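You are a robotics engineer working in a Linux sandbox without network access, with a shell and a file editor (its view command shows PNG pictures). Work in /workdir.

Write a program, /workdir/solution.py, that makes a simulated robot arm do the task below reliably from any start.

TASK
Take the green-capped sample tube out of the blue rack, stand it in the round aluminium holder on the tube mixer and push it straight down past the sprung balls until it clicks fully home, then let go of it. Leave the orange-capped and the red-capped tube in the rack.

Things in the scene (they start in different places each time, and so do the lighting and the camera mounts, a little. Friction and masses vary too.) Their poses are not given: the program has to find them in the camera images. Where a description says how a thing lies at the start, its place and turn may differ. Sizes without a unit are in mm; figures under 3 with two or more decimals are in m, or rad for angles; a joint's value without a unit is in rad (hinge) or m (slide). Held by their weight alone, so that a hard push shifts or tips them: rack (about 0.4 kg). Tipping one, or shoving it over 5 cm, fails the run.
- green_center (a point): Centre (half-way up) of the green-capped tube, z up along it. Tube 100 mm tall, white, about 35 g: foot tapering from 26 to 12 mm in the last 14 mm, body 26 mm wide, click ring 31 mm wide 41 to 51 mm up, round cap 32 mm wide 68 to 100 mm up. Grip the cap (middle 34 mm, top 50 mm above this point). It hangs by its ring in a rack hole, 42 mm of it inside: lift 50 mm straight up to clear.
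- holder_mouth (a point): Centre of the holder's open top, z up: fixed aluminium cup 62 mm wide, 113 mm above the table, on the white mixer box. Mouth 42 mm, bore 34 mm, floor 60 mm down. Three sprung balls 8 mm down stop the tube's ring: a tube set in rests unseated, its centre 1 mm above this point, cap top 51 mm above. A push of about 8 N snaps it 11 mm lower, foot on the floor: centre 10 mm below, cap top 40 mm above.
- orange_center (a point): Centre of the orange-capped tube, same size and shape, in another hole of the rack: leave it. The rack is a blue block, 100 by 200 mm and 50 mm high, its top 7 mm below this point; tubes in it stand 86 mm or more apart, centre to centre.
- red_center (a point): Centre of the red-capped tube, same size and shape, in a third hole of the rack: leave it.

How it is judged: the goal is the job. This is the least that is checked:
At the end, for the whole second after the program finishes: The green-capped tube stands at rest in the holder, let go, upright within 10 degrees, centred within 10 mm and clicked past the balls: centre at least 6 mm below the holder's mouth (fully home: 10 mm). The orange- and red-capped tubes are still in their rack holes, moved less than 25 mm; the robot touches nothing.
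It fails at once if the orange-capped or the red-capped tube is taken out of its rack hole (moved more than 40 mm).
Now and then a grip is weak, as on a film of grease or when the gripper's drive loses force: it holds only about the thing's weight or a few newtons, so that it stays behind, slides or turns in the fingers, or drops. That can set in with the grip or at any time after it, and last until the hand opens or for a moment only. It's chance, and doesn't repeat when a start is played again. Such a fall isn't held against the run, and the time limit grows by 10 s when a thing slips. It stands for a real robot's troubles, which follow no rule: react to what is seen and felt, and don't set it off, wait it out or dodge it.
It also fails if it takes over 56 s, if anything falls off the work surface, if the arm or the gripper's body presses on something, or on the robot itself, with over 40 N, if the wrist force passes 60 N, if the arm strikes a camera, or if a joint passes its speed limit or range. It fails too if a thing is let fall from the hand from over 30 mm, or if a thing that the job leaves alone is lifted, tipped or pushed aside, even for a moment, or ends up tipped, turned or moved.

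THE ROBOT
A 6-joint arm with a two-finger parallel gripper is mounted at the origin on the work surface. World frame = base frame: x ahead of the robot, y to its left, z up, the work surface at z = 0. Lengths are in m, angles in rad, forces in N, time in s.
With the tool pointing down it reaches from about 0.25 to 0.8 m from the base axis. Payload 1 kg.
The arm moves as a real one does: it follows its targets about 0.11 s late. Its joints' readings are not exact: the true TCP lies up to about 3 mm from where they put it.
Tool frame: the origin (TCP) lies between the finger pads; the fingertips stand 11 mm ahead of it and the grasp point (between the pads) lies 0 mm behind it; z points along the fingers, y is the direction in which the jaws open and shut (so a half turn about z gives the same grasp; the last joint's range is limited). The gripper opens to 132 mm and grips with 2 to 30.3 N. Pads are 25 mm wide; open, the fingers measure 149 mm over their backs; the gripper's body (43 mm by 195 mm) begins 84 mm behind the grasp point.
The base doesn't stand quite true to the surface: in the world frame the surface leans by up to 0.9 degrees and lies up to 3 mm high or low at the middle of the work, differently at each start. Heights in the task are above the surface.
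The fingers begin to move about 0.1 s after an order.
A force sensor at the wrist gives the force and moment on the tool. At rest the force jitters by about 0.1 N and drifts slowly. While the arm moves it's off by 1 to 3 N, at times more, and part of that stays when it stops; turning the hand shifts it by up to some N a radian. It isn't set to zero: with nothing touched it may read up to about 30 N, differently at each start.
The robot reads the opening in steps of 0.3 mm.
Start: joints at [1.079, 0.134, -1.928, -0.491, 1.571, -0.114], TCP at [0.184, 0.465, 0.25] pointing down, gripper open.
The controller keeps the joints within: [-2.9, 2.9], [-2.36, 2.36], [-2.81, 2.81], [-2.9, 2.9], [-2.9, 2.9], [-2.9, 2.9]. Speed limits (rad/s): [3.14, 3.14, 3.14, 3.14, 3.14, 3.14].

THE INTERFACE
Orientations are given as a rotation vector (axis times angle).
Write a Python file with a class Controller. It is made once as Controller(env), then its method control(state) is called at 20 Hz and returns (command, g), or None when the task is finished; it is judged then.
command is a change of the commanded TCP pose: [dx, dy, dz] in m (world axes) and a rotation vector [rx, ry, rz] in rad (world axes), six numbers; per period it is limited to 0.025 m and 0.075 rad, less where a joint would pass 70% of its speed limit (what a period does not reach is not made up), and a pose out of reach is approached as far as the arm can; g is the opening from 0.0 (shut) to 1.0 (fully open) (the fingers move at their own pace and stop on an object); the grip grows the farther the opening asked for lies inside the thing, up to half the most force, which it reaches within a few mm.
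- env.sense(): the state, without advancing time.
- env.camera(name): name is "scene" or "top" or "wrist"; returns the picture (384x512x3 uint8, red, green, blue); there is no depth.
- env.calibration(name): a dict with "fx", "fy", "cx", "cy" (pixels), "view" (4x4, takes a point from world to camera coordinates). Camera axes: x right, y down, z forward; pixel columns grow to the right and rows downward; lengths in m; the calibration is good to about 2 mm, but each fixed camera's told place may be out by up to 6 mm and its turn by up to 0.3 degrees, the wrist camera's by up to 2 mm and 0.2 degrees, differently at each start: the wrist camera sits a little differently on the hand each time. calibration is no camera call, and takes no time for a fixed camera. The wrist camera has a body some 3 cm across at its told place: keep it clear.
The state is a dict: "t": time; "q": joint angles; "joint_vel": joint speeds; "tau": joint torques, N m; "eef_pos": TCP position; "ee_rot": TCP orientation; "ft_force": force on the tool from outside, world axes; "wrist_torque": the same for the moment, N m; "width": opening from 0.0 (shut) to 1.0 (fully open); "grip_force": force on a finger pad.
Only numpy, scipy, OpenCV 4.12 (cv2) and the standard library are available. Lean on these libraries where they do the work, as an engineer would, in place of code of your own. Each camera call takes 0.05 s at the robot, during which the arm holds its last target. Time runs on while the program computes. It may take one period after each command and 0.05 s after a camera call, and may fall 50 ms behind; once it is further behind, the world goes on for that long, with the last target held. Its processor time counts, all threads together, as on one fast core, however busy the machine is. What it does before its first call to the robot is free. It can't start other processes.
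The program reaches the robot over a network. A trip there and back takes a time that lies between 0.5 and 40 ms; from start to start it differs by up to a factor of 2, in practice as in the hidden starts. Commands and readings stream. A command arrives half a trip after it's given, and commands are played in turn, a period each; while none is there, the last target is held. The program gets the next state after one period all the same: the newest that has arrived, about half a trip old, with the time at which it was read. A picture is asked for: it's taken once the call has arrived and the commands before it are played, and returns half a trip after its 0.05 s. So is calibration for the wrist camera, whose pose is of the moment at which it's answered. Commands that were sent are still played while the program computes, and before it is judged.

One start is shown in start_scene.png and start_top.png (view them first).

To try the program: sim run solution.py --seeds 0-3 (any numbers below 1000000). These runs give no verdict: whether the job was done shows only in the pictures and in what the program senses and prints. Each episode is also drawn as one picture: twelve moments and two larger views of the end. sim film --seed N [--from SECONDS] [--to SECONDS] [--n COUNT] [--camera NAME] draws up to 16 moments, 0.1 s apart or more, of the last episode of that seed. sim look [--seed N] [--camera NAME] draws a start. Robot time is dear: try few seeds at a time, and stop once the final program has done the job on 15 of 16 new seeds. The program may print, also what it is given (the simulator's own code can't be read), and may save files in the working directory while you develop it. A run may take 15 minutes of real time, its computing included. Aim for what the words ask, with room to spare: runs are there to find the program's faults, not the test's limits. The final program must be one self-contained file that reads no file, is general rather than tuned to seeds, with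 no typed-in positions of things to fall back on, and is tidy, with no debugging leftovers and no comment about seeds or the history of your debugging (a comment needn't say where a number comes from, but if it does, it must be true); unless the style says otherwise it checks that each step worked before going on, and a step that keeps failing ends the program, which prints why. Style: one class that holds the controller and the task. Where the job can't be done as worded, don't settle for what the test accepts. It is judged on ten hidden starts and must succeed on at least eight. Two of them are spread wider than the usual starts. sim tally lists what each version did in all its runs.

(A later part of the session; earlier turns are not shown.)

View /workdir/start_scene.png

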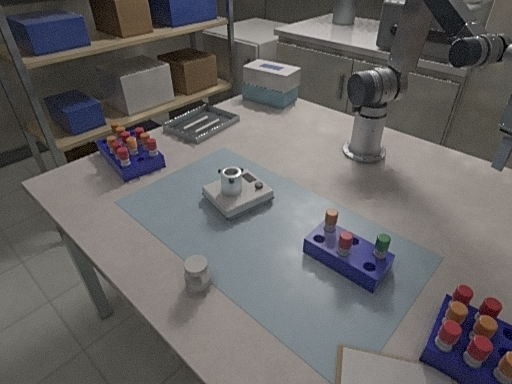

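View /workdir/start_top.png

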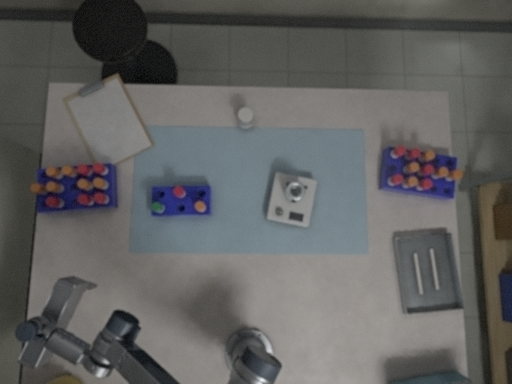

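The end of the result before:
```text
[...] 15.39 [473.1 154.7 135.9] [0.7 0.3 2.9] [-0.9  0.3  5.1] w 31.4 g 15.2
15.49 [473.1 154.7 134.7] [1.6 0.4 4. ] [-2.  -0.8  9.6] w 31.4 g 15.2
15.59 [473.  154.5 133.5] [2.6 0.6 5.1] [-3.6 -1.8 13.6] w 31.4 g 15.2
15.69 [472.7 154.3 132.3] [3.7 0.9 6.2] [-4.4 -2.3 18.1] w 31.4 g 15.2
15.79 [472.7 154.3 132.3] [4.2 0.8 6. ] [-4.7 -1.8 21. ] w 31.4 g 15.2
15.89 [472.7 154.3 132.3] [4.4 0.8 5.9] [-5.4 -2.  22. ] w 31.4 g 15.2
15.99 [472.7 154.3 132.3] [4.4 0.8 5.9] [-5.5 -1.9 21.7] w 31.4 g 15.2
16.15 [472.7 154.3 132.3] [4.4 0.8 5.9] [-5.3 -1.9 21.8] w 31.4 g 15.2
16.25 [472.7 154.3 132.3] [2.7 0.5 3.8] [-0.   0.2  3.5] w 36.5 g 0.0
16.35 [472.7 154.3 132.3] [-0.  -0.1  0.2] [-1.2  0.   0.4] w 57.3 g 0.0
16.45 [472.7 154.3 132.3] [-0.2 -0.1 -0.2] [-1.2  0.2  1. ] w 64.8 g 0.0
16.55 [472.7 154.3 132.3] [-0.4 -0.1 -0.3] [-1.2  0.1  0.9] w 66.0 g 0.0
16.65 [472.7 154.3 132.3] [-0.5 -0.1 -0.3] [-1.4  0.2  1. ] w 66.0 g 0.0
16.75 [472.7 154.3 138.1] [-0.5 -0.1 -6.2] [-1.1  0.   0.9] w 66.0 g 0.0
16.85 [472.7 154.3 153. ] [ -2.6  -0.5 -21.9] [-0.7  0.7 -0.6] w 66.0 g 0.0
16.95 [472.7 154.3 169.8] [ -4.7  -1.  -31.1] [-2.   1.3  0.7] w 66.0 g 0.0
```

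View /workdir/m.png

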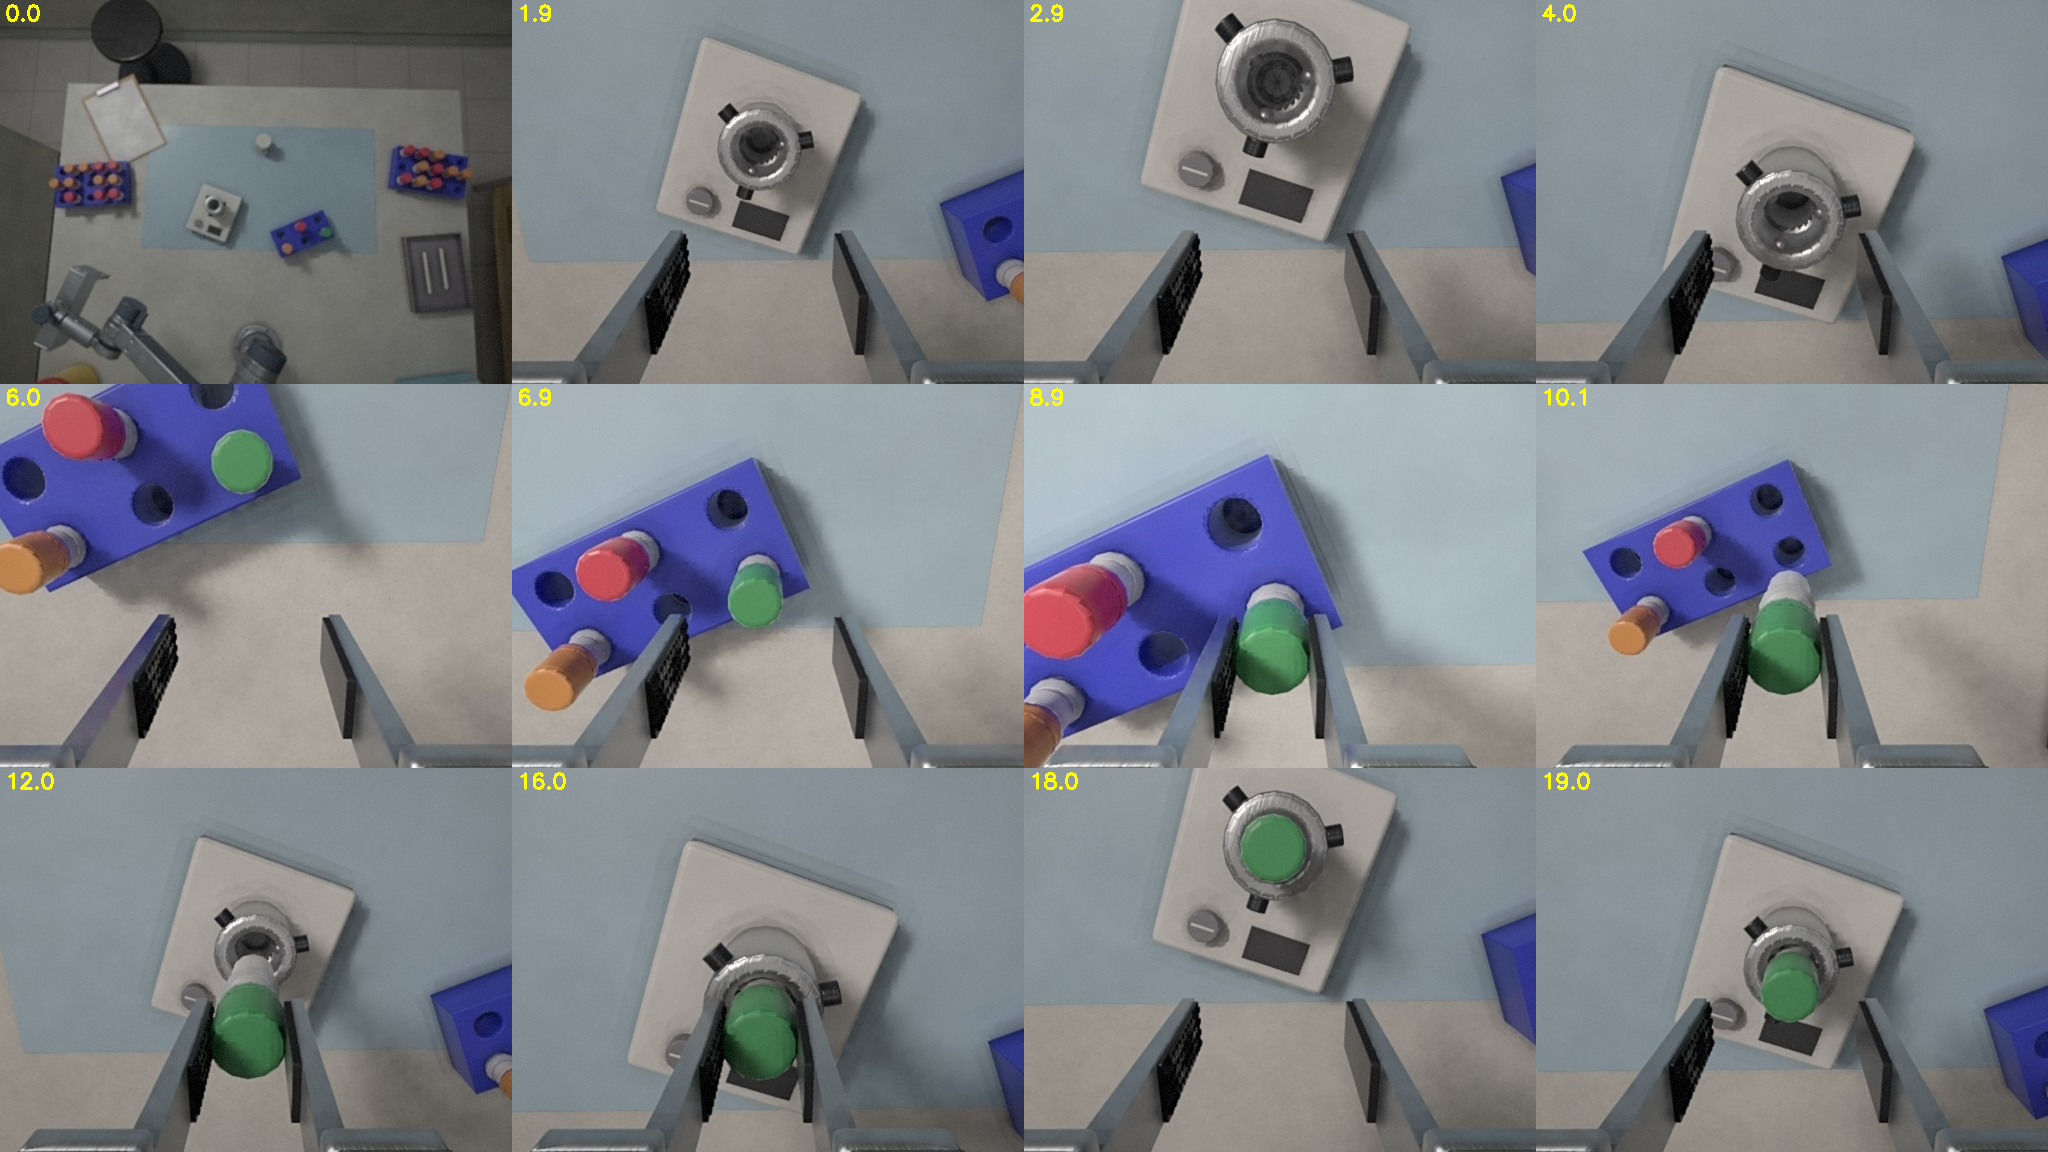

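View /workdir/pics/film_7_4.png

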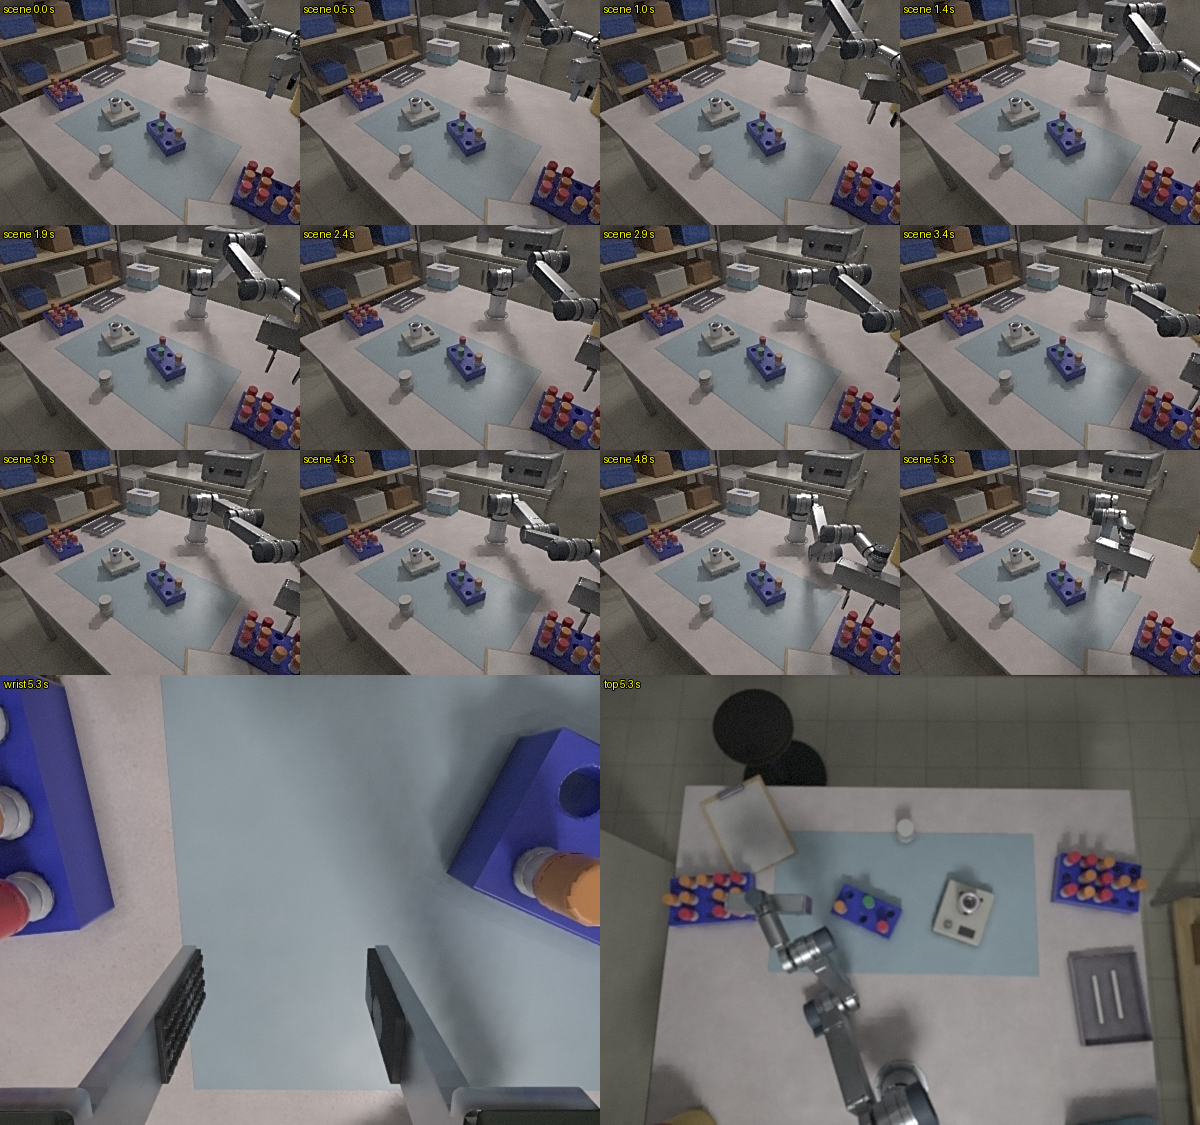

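```bash
cd /workdir; for s in $(seq 12 35); do p=$(sim look --seed $s --camera top | awk '{print $2}'); cp $p looks/top_$s.png; done
cat > coarse2.py <<'E'
import cv2,numpy as np,time,pickle
import solution as S
rec,log=pickle.load(open('data/r_1579.pkl','rb')); _,M,eye=rec[0][2]
def find_circles(view, centre, half, step, radii, count=1):
    image, to_world = S.plan_view(view, centre, half, step)
    grey = cv2.GaussianBlur(np.log(cv2.cvtColor(image,cv2.COLOR_RGB2GRAY).astype(np.float32) + 10), (0, 0), 1.0)
    gx, gy = cv2.Sobel(grey, -1, 1, 0, scale=1 / 8), cv2.Sobel(grey, -1, 0, 1, scale=1 / 8)
    power = gx ** 2 + gy ** 2 + 0.035 ** 2
    reach = int(max(radii) / step) + 6
    y, x = np.mgrid[-reach:reach + 1, -reach:reach + 1]
    band = sum(np.exp(-0.5 * ((np.hypot(x, y) * step - r) / max(0.0007, 0.6 * step)) ** 2) for r in radii)
    kernel = band * np.exp(2j * np.arctan2(y, x)) / band.sum()
    score = (cv2.filter2D((gx ** 2 - gy ** 2) / power, -1, kernel.real)
             + cv2.filter2D(2 * gx * gy / power, -1, kernel.imag))
    sat=cv2.cvtColor(image,cv2.COLOR_RGB2HSV)[...,1].astype(np.float32)/255
    score-=cv2.blur(sat,(2*reach,2*reach))*1.0
    found = []
    for _ in range(count):
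        _, best, _, pixel = cv2.minMaxLoc(score)
        found.append((to_world @ [*pixel, 1], best))
        cv2.circle(score, pixel, reach, -1, cv2.FILLED)
    return found
ims=[]
for i in range(36):
    img=cv2.imread(f'looks/top_{i}.png'); v=S.View(img[...,::-1].copy(),M,eye)
    f=find_circles(v,(0.4,0,.113),.6,.003,[.018],3); g=S.green_pixels(v)
    r,gg,b=cv2.split(cv2.blur(v.image,(3,3)).astype(np.float32)); e=(gg-np.maximum(r,b))/(gg+25); pk=e.max()
    c=g.mean(0).astype(int); cv2.circle(e,tuple(map(int,c)),14,0,-1)
    print(i,[(p[:2].round(2).tolist(),round(s,2)) for p,s in f],len(g),round(pk,2),round(e.max(),2))
    cv2.circle(img,tuple(map(int,S.project(v,f[0][0]))),12,(0,255,255),1); cv2.circle(img,tuple(map(int,c)),10,(0,255,0),1)
    ims.append(img[100:290,100:420])
cv2.imwrite('m.png',np.vstack([np.hstack(ims[i:i+6]) for i in range(0,36,6)]))
E
python3 coarse2.py
```

View /workdir/m.png

```text
0 [([-0.0, 0.51], 0.73), ([-0.04, 0.02], 0.7), ([0.55, -0.13], 0.69)] 29 0.24 0.03
1 [([0.5, 0.22], 0.77), ([-0.01, 0.46], 0.77), ([0.43, 0.25], 0.64)] 25 0.22 0.04
Traceback (most recent call last):
  File "/workdir/coarse2.py", line 28, in <module>
    c=g.mean(0).astype(int); cv2.circle(e,tuple(map(int,c)),14,0,-1)
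      ^^^^^^
AttributeError: 'NoneType' object has no attribute 'mean'
```

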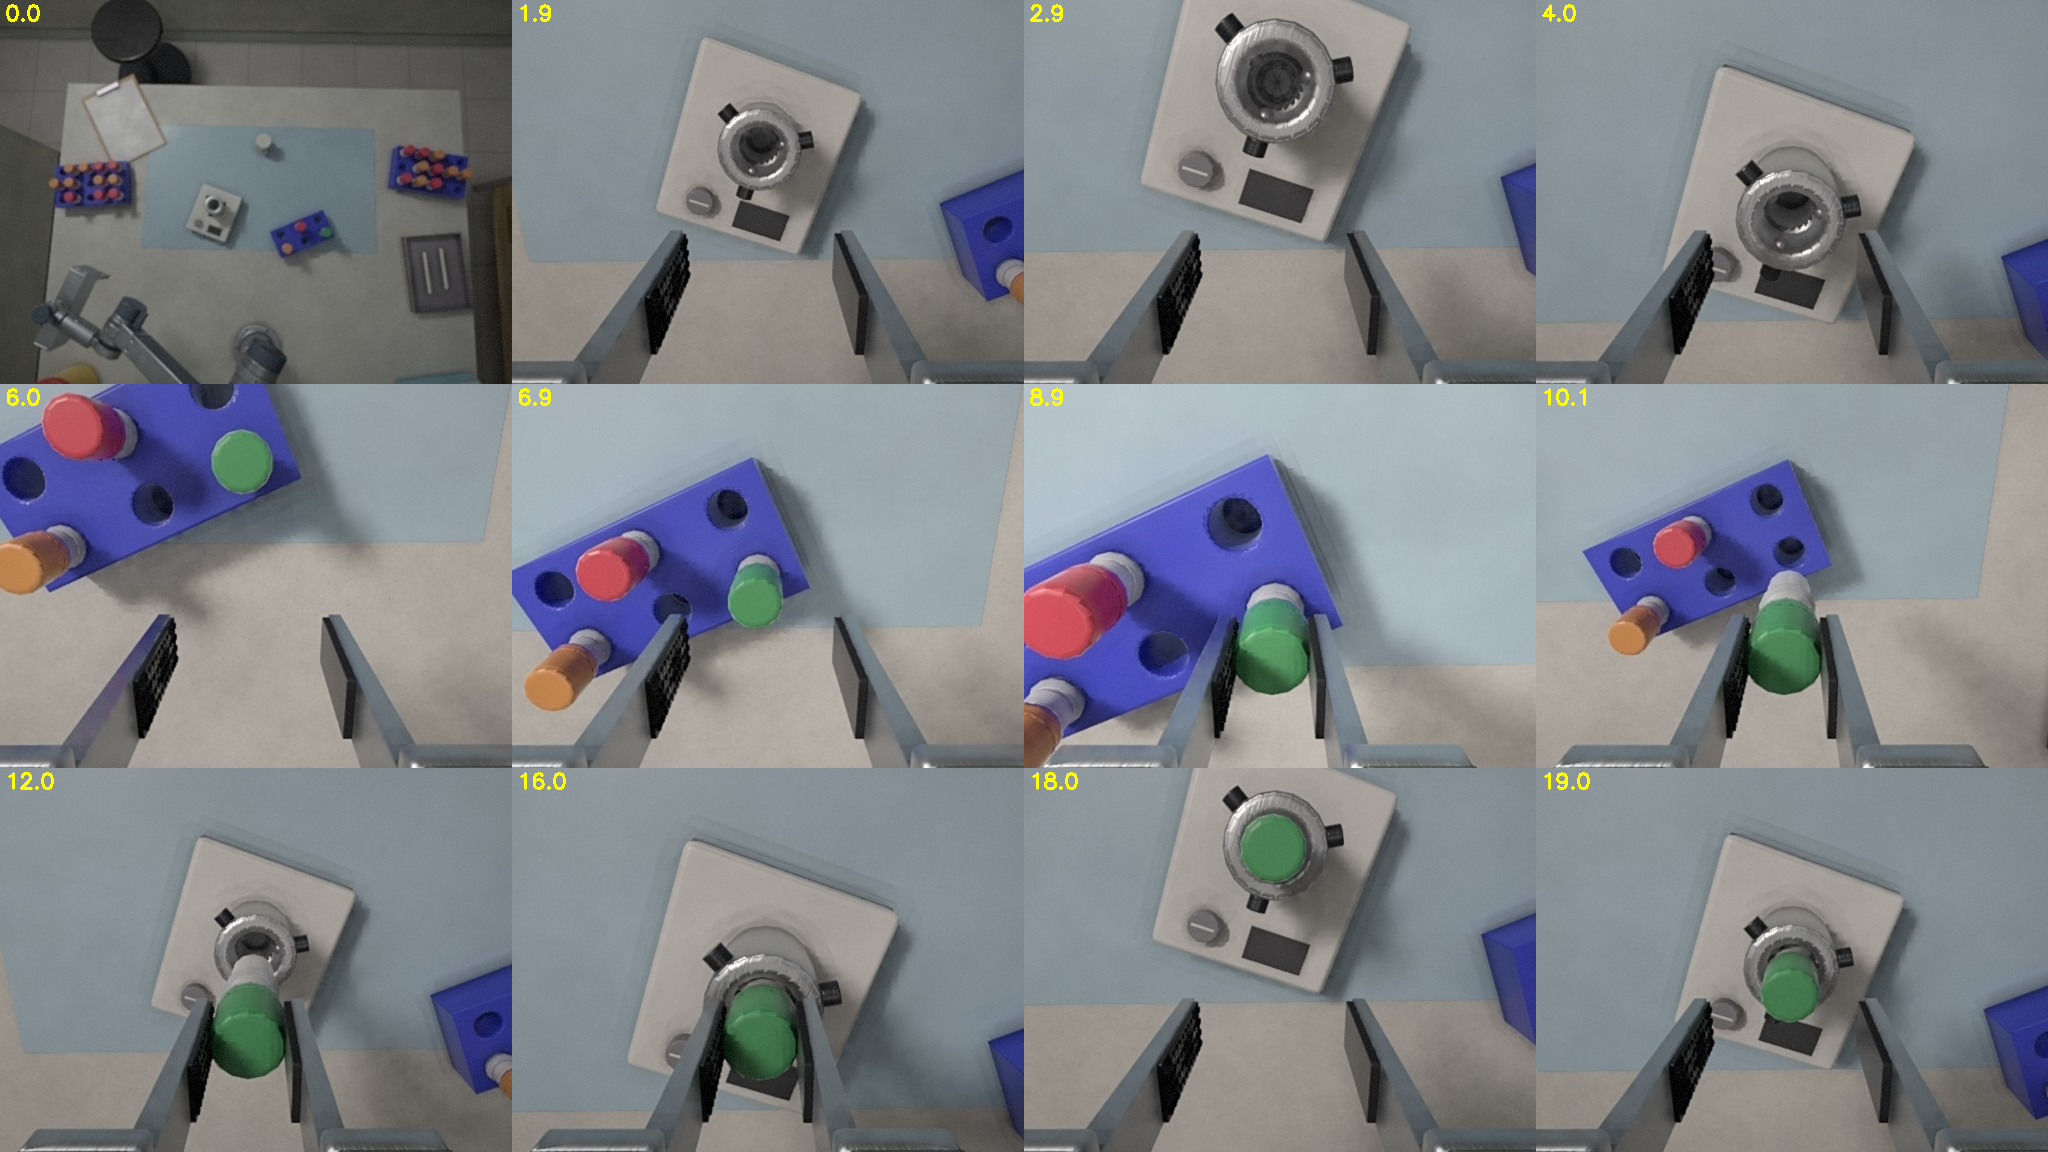

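```bash
cd /workdir; cat > coarse2.py <<'E'
import cv2,numpy as np,time,pickle
import solution as S
rec,log=pickle.load(open('data/r_1579.pkl','rb')); _,M,eye=rec[0][2]
def find_circles(view, centre, half, step, radii, count=1,order=1):
    image, to_world = S.plan_view(view, centre, half, step)
    grey = cv2.GaussianBlur(image.min(axis=2).astype(np.float32), (0, 0), 1.0)
    slope=(cv2.Sobel(grey, -1, 1, 0) + 1j*cv2.Sobel(grey, -1, 0, 1))/8
    field=(slope/np.hypot(abs(slope),0.07*np.median(grey)))**order
    reach = int(max(radii) / step) + 6
    y, x = np.mgrid[-reach:reach + 1, -reach:reach + 1]
    band = sum(np.exp(-0.5 * ((np.hypot(x, y) * step - r) / max(0.0007, 0.6 * step)) ** 2) for r in radii)
    kernel = band * np.exp(order*1j * np.arctan2(y, x)) / band.sum()
    score = cv2.filter2D(field.real, -1, kernel.real)+ cv2.filter2D(field.imag, -1, kernel.imag)
    found = []
    for _ in range(count):
        _, best, _, pixel = cv2.minMaxLoc(score)
        found.append((to_world @ [*pixel, 1], best))
        cv2.circle(score, pixel, reach, -1, cv2.FILLED)
    return found
ims=[]
for i in range(36):
    img=cv2.imread(f'looks/top_{i}.png'); v=S.View(img[...,::-1].copy(),M,eye)
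    f=find_circles(v,(0.4,0,.113),.6,.003,[.018],4)
    r,gg,b=cv2.split(cv2.blur(v.image,(3,3)).astype(np.float32)); o=[]
    for e in ((gg-np.maximum(r,b))/(gg+25),(gg-np.maximum(r,.5*(r+b)))/(gg+25),(gg-np.maximum(r,.25*r+.75*b))/(gg+25)):
        _,pk,_,c=cv2.minMaxLoc(e); cv2.circle(e,c,14,0,-1); o.append('%.2f/%.2f'%(pk,e.max()))
    print(i,[(p[:2].round(2).tolist(),round(s,2)) for p,s in f],o)
    cv2.circle(img,tuple(map(int,S.project(v,f[0][0]))),12,(0,255,255),1); cv2.circle(img,c,10,(0,255,0),1)
    ims.append(img[100:290,100:420])
cv2.imwrite('m.png',np.vstack([np.hstack(ims[i:i+6]) for i in range(0,36,6)]))
E
python3 coarse2.py
```

View /workdir/m.png

```text
0 [([0.55, -0.13], 0.82), ([0.48, -0.17], 0.73), ([0.47, -0.11], 0.67), ([0.01, 0.48], 0.62)] ['0.24/0.03', '0.30/0.08', '0.27/0.03']
1 [([0.5, 0.22], 0.86), ([0.42, 0.19], 0.74), ([0.43, 0.25], 0.64), ([0.07, 0.45], 0.64)] ['0.22/0.04', '0.28/0.08', '0.25/0.04']
2 [([0.53, -0.15], 0.78), ([0.45, -0.13], 0.75), ([0.49, 0.5], 0.67), ([0.47, -0.08], 0.66)] ['0.20/0.03', '0.28/0.07', '0.24/0.03']
3 [([0.5, 0.13], 0.92), ([0.41, 0.13], 0.67), ([0.04, 0.43], 0.65), ([0.43, 0.17], 0.62)] ['0.23/0.03', '0.30/0.08', '0.26/0.04']
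4 [([0.52, -0.21], 0.83), ([0.43, -0.19], 0.73), ([0.09, 0.38], 0.63), ([0.46, -0.14], 0.61)] ['0.23/0.05', '0.30/0.05', '0.27/0.05']
5 [([0.54, 0.21], 0.92), ([0.46, 0.21], 0.75), ([0.0, 0.45], 0.71), ([0.48, 0.26], 0.68)] ['0.24/0.04', '0.31/0.09', '0.27/0.04']
6 [([0.56, -0.16], 0.79), ([0.47, -0.16], 0.72), ([0.06, 0.4], 0.63), ([-0.01, -0.06], 0.6)] ['0.15/0.04', '0.23/0.07', '0.19/0.04']
7 [([0.53, 0.2], 0.92), ([0.56, -0.09], 0.67), ([0.02, 0.45], 0.63), ([0.45, 0.14], 0.63)] ['0.21/0.03', '0.28/0.04', '0.25/0.04']
8 [([0.55, -0.18], 0.85), ([0.47, -0.18], 0.74), ([0.48, -0.13], 0.61), ([0.54, -0.43], 0.57)] ['0.24/0.05', '0.30/0.09', '0.27/0.05']
9 [([0.53, 0.15], 0.86), ([0.47, 0.09], 0.75), ([0.45, 0.14], 0.7), ([-0.01, 0.43], 0.69)] ['0.24/0.04', '0.31/0.09', '0.27/0.04']
10 [([0.53, -0.21], 0.81), ([0.47, -0.24], 0.71), ([0.12, 0.47], 0.65), ([0.03, 0.46], 0.62)] ['0.18/0.02', '0.25/0.08', '0.21/0.03']
11 [([0.48, -0.16], 0.87), ([0.4, -0.14], 0.76), ([0.42, -0.09], 0.71), ([0.09, 0.36], 0.69)] ['0.24/0.04', '0.30/0.09', '0.27/0.04']
12 [([0.49, 0.23], 0.79), ([0.41, 0.23], 0.71), ([0.46, -0.2], 0.68), ([0.35, -0.45], 0.66)] ['0.20/0.04', '0.27/0.08', '0.23/0.04']
13 [([0.55, 0.21], 0.93), ([-0.0, 0.43], 0.73), ([0.46, 0.21], 0.69), ([0.06, 0.5], 0.62)] ['0.18/0.04', '0.24/0.08', '0.21/0.04']
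14 [([0.56, 0.17], 0.9), ([0.72, -0.14], 0.75), ([0.48, 0.12], 0.73), ([0.9, 0.56], 0.55)] ['0.18/0.03', '0.25/0.07', '0.22/0.03']
15 [([0.54, -0.23], 0.94), ([0.45, -0.23], 0.64), ([0.03, 0.43], 0.55), ([0.65, -0.55], 0.54)] ['0.17/0.03', '0.23/0.07', '0.20/0.03']
16 [([0.5, 0.15], 0.84), ([0.43, 0.09], 0.75), ([0.55, -0.29], 0.7), ([0.42, 0.15], 0.64)] ['0.19/0.04', '0.26/0.08', '0.22/0.04']
17 [([0.49, -0.21], 0.82), ([0.42, -0.23], 0.72), ([0.01, 0.44], 0.62), ([0.42, -0.17], 0.61)] ['0.18/0.03', '0.25/0.07', '0.22/0.03']
18 [([0.52, 0.18], 0.76), ([0.45, 0.14], 0.74), ([0.45, 0.2], 0.63), ([0.13, 0.38], 0.6)] ['0.19/0.04', '0.25/0.09', '0.22/0.04']
19 [([0.5, 0.23], 0.84), ([0.46, -0.19], 0.7), ([0.42, 0.19], 0.67), ([0.35, -0.45], 0.6)] ['0.20/0.02', '0.26/0.07', '0.23/0.02']
20 [([0.5, 0.18], 0.84), ([0.44, 0.12], 0.75), ([0.42, 0.17], 0.64), ([0.5, 0.45], 0.55)] ['0.14/0.04', '0.18/0.08', '0.16/0.04']
21 [([0.53, -0.12], 0.89), ([0.44, -0.11], 0.69), ([0.65, -0.53], 0.63), ([0.46, -0.06], 0.58)] ['0.17/0.03', '0.23/0.08', '0.20/0.03']
22 [([0.5, 0.13], 0.93), ([0.43, 0.08], 0.72), ([0.59, -0.05], 0.63), ([-0.01, 0.43], 0.62)] ['0.20/0.03', '0.27/0.07', '0.24/0.03']
23 [([0.55, -0.15], 0.95), ([0.6, 0.16], 0.67), ([0.6, 0.31], 0.67), ([0.47, -0.14], 0.63)] ['0.22/0.03', '0.29/0.08', '0.25/0.03']
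24 [([0.5, 0.15], 0.94), ([0.41, 0.15], 0.74), ([0.01, 0.44], 0.71), ([0.44, 0.2], 0.66)] ['0.16/0.03', '0.23/0.06', '0.20/0.03']
25 [([0.5, -0.21], 0.92), ([0.43, -0.24], 0.65), ([0.49, -0.03], 0.59), ([0.02, 0.42], 0.59)] ['0.15/0.03', '0.23/0.06', '0.19/0.03']
26 [([0.55, -0.19], 0.85), ([0.47, -0.17], 0.74), ([0.03, 0.47], 0.65), ([0.09, 0.37], 0.65)] ['0.20/0.03', '0.27/0.07', '0.23/0.03']
27 [([0.55, 0.14], 0.91), ([0.47, 0.14], 0.69), ([0.51, -0.12], 0.66), ([0.66, -0.56], 0.64)] ['0.22/0.02', '0.28/0.08', '0.25/0.03']
28 [([0.46, -0.21], 0.93), ([0.4, -0.25], 0.71), ([0.69, 0.12], 0.67), ([-0.0, 0.43], 0.62)] ['0.21/0.04', '0.27/0.07', '0.24/0.04']
29 [([0.49, -0.25], 0.87), ([0.4, -0.26], 0.7), ([-0.02, 0.41], 0.66), ([0.41, -0.2], 0.64)] ['0.21/0.04', '0.27/0.08', '0.24/0.04']
30 [([0.54, -0.15], 0.92), ([0.45, -0.13], 0.72), ([0.36, -0.47], 0.69), ([0.55, -0.45], 0.62)] ['0.19/0.05', '0.25/0.07', '0.22/0.05']
31 [([0.54, 0.14], 0.79), ([0.45, 0.14], 0.76), ([0.09, 0.41], 0.68), ([0.48, 0.19], 0.66)] ['0.21/0.03', '0.28/0.08', '0.24/0.03']
32 [([0.49, 0.19], 0.95), ([0.42, 0.14], 0.71), ([0.01, 0.44], 0.7), ([0.41, 0.2], 0.66)] ['0.23/0.03', '0.29/0.08', '0.26/0.03']
33 [([0.53, 0.17], 0.91), ([0.45, 0.14], 0.73), ([0.45, 0.2], 0.7), ([0.09, 0.39], 0.65)] ['0.23/0.05', '0.29/0.10', '0.26/0.05']
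34 [([0.51, -0.16], 0.92), ([0.45, -0.19], 0.68), ([0.43, -0.14], 0.57), ([0.5, -0.06], 0.57)] ['0.15/0.02', '0.20/0.07', '0.17/0.03']
35 [([0.48, 0.17], 0.8), ([0.42, 0.1], 0.73), ([0.4, 0.16], 0.6), ([0.55, -0.46], 0.56)] ['0.16/0.02', '0.23/0.07', '0.20/0.03']
```

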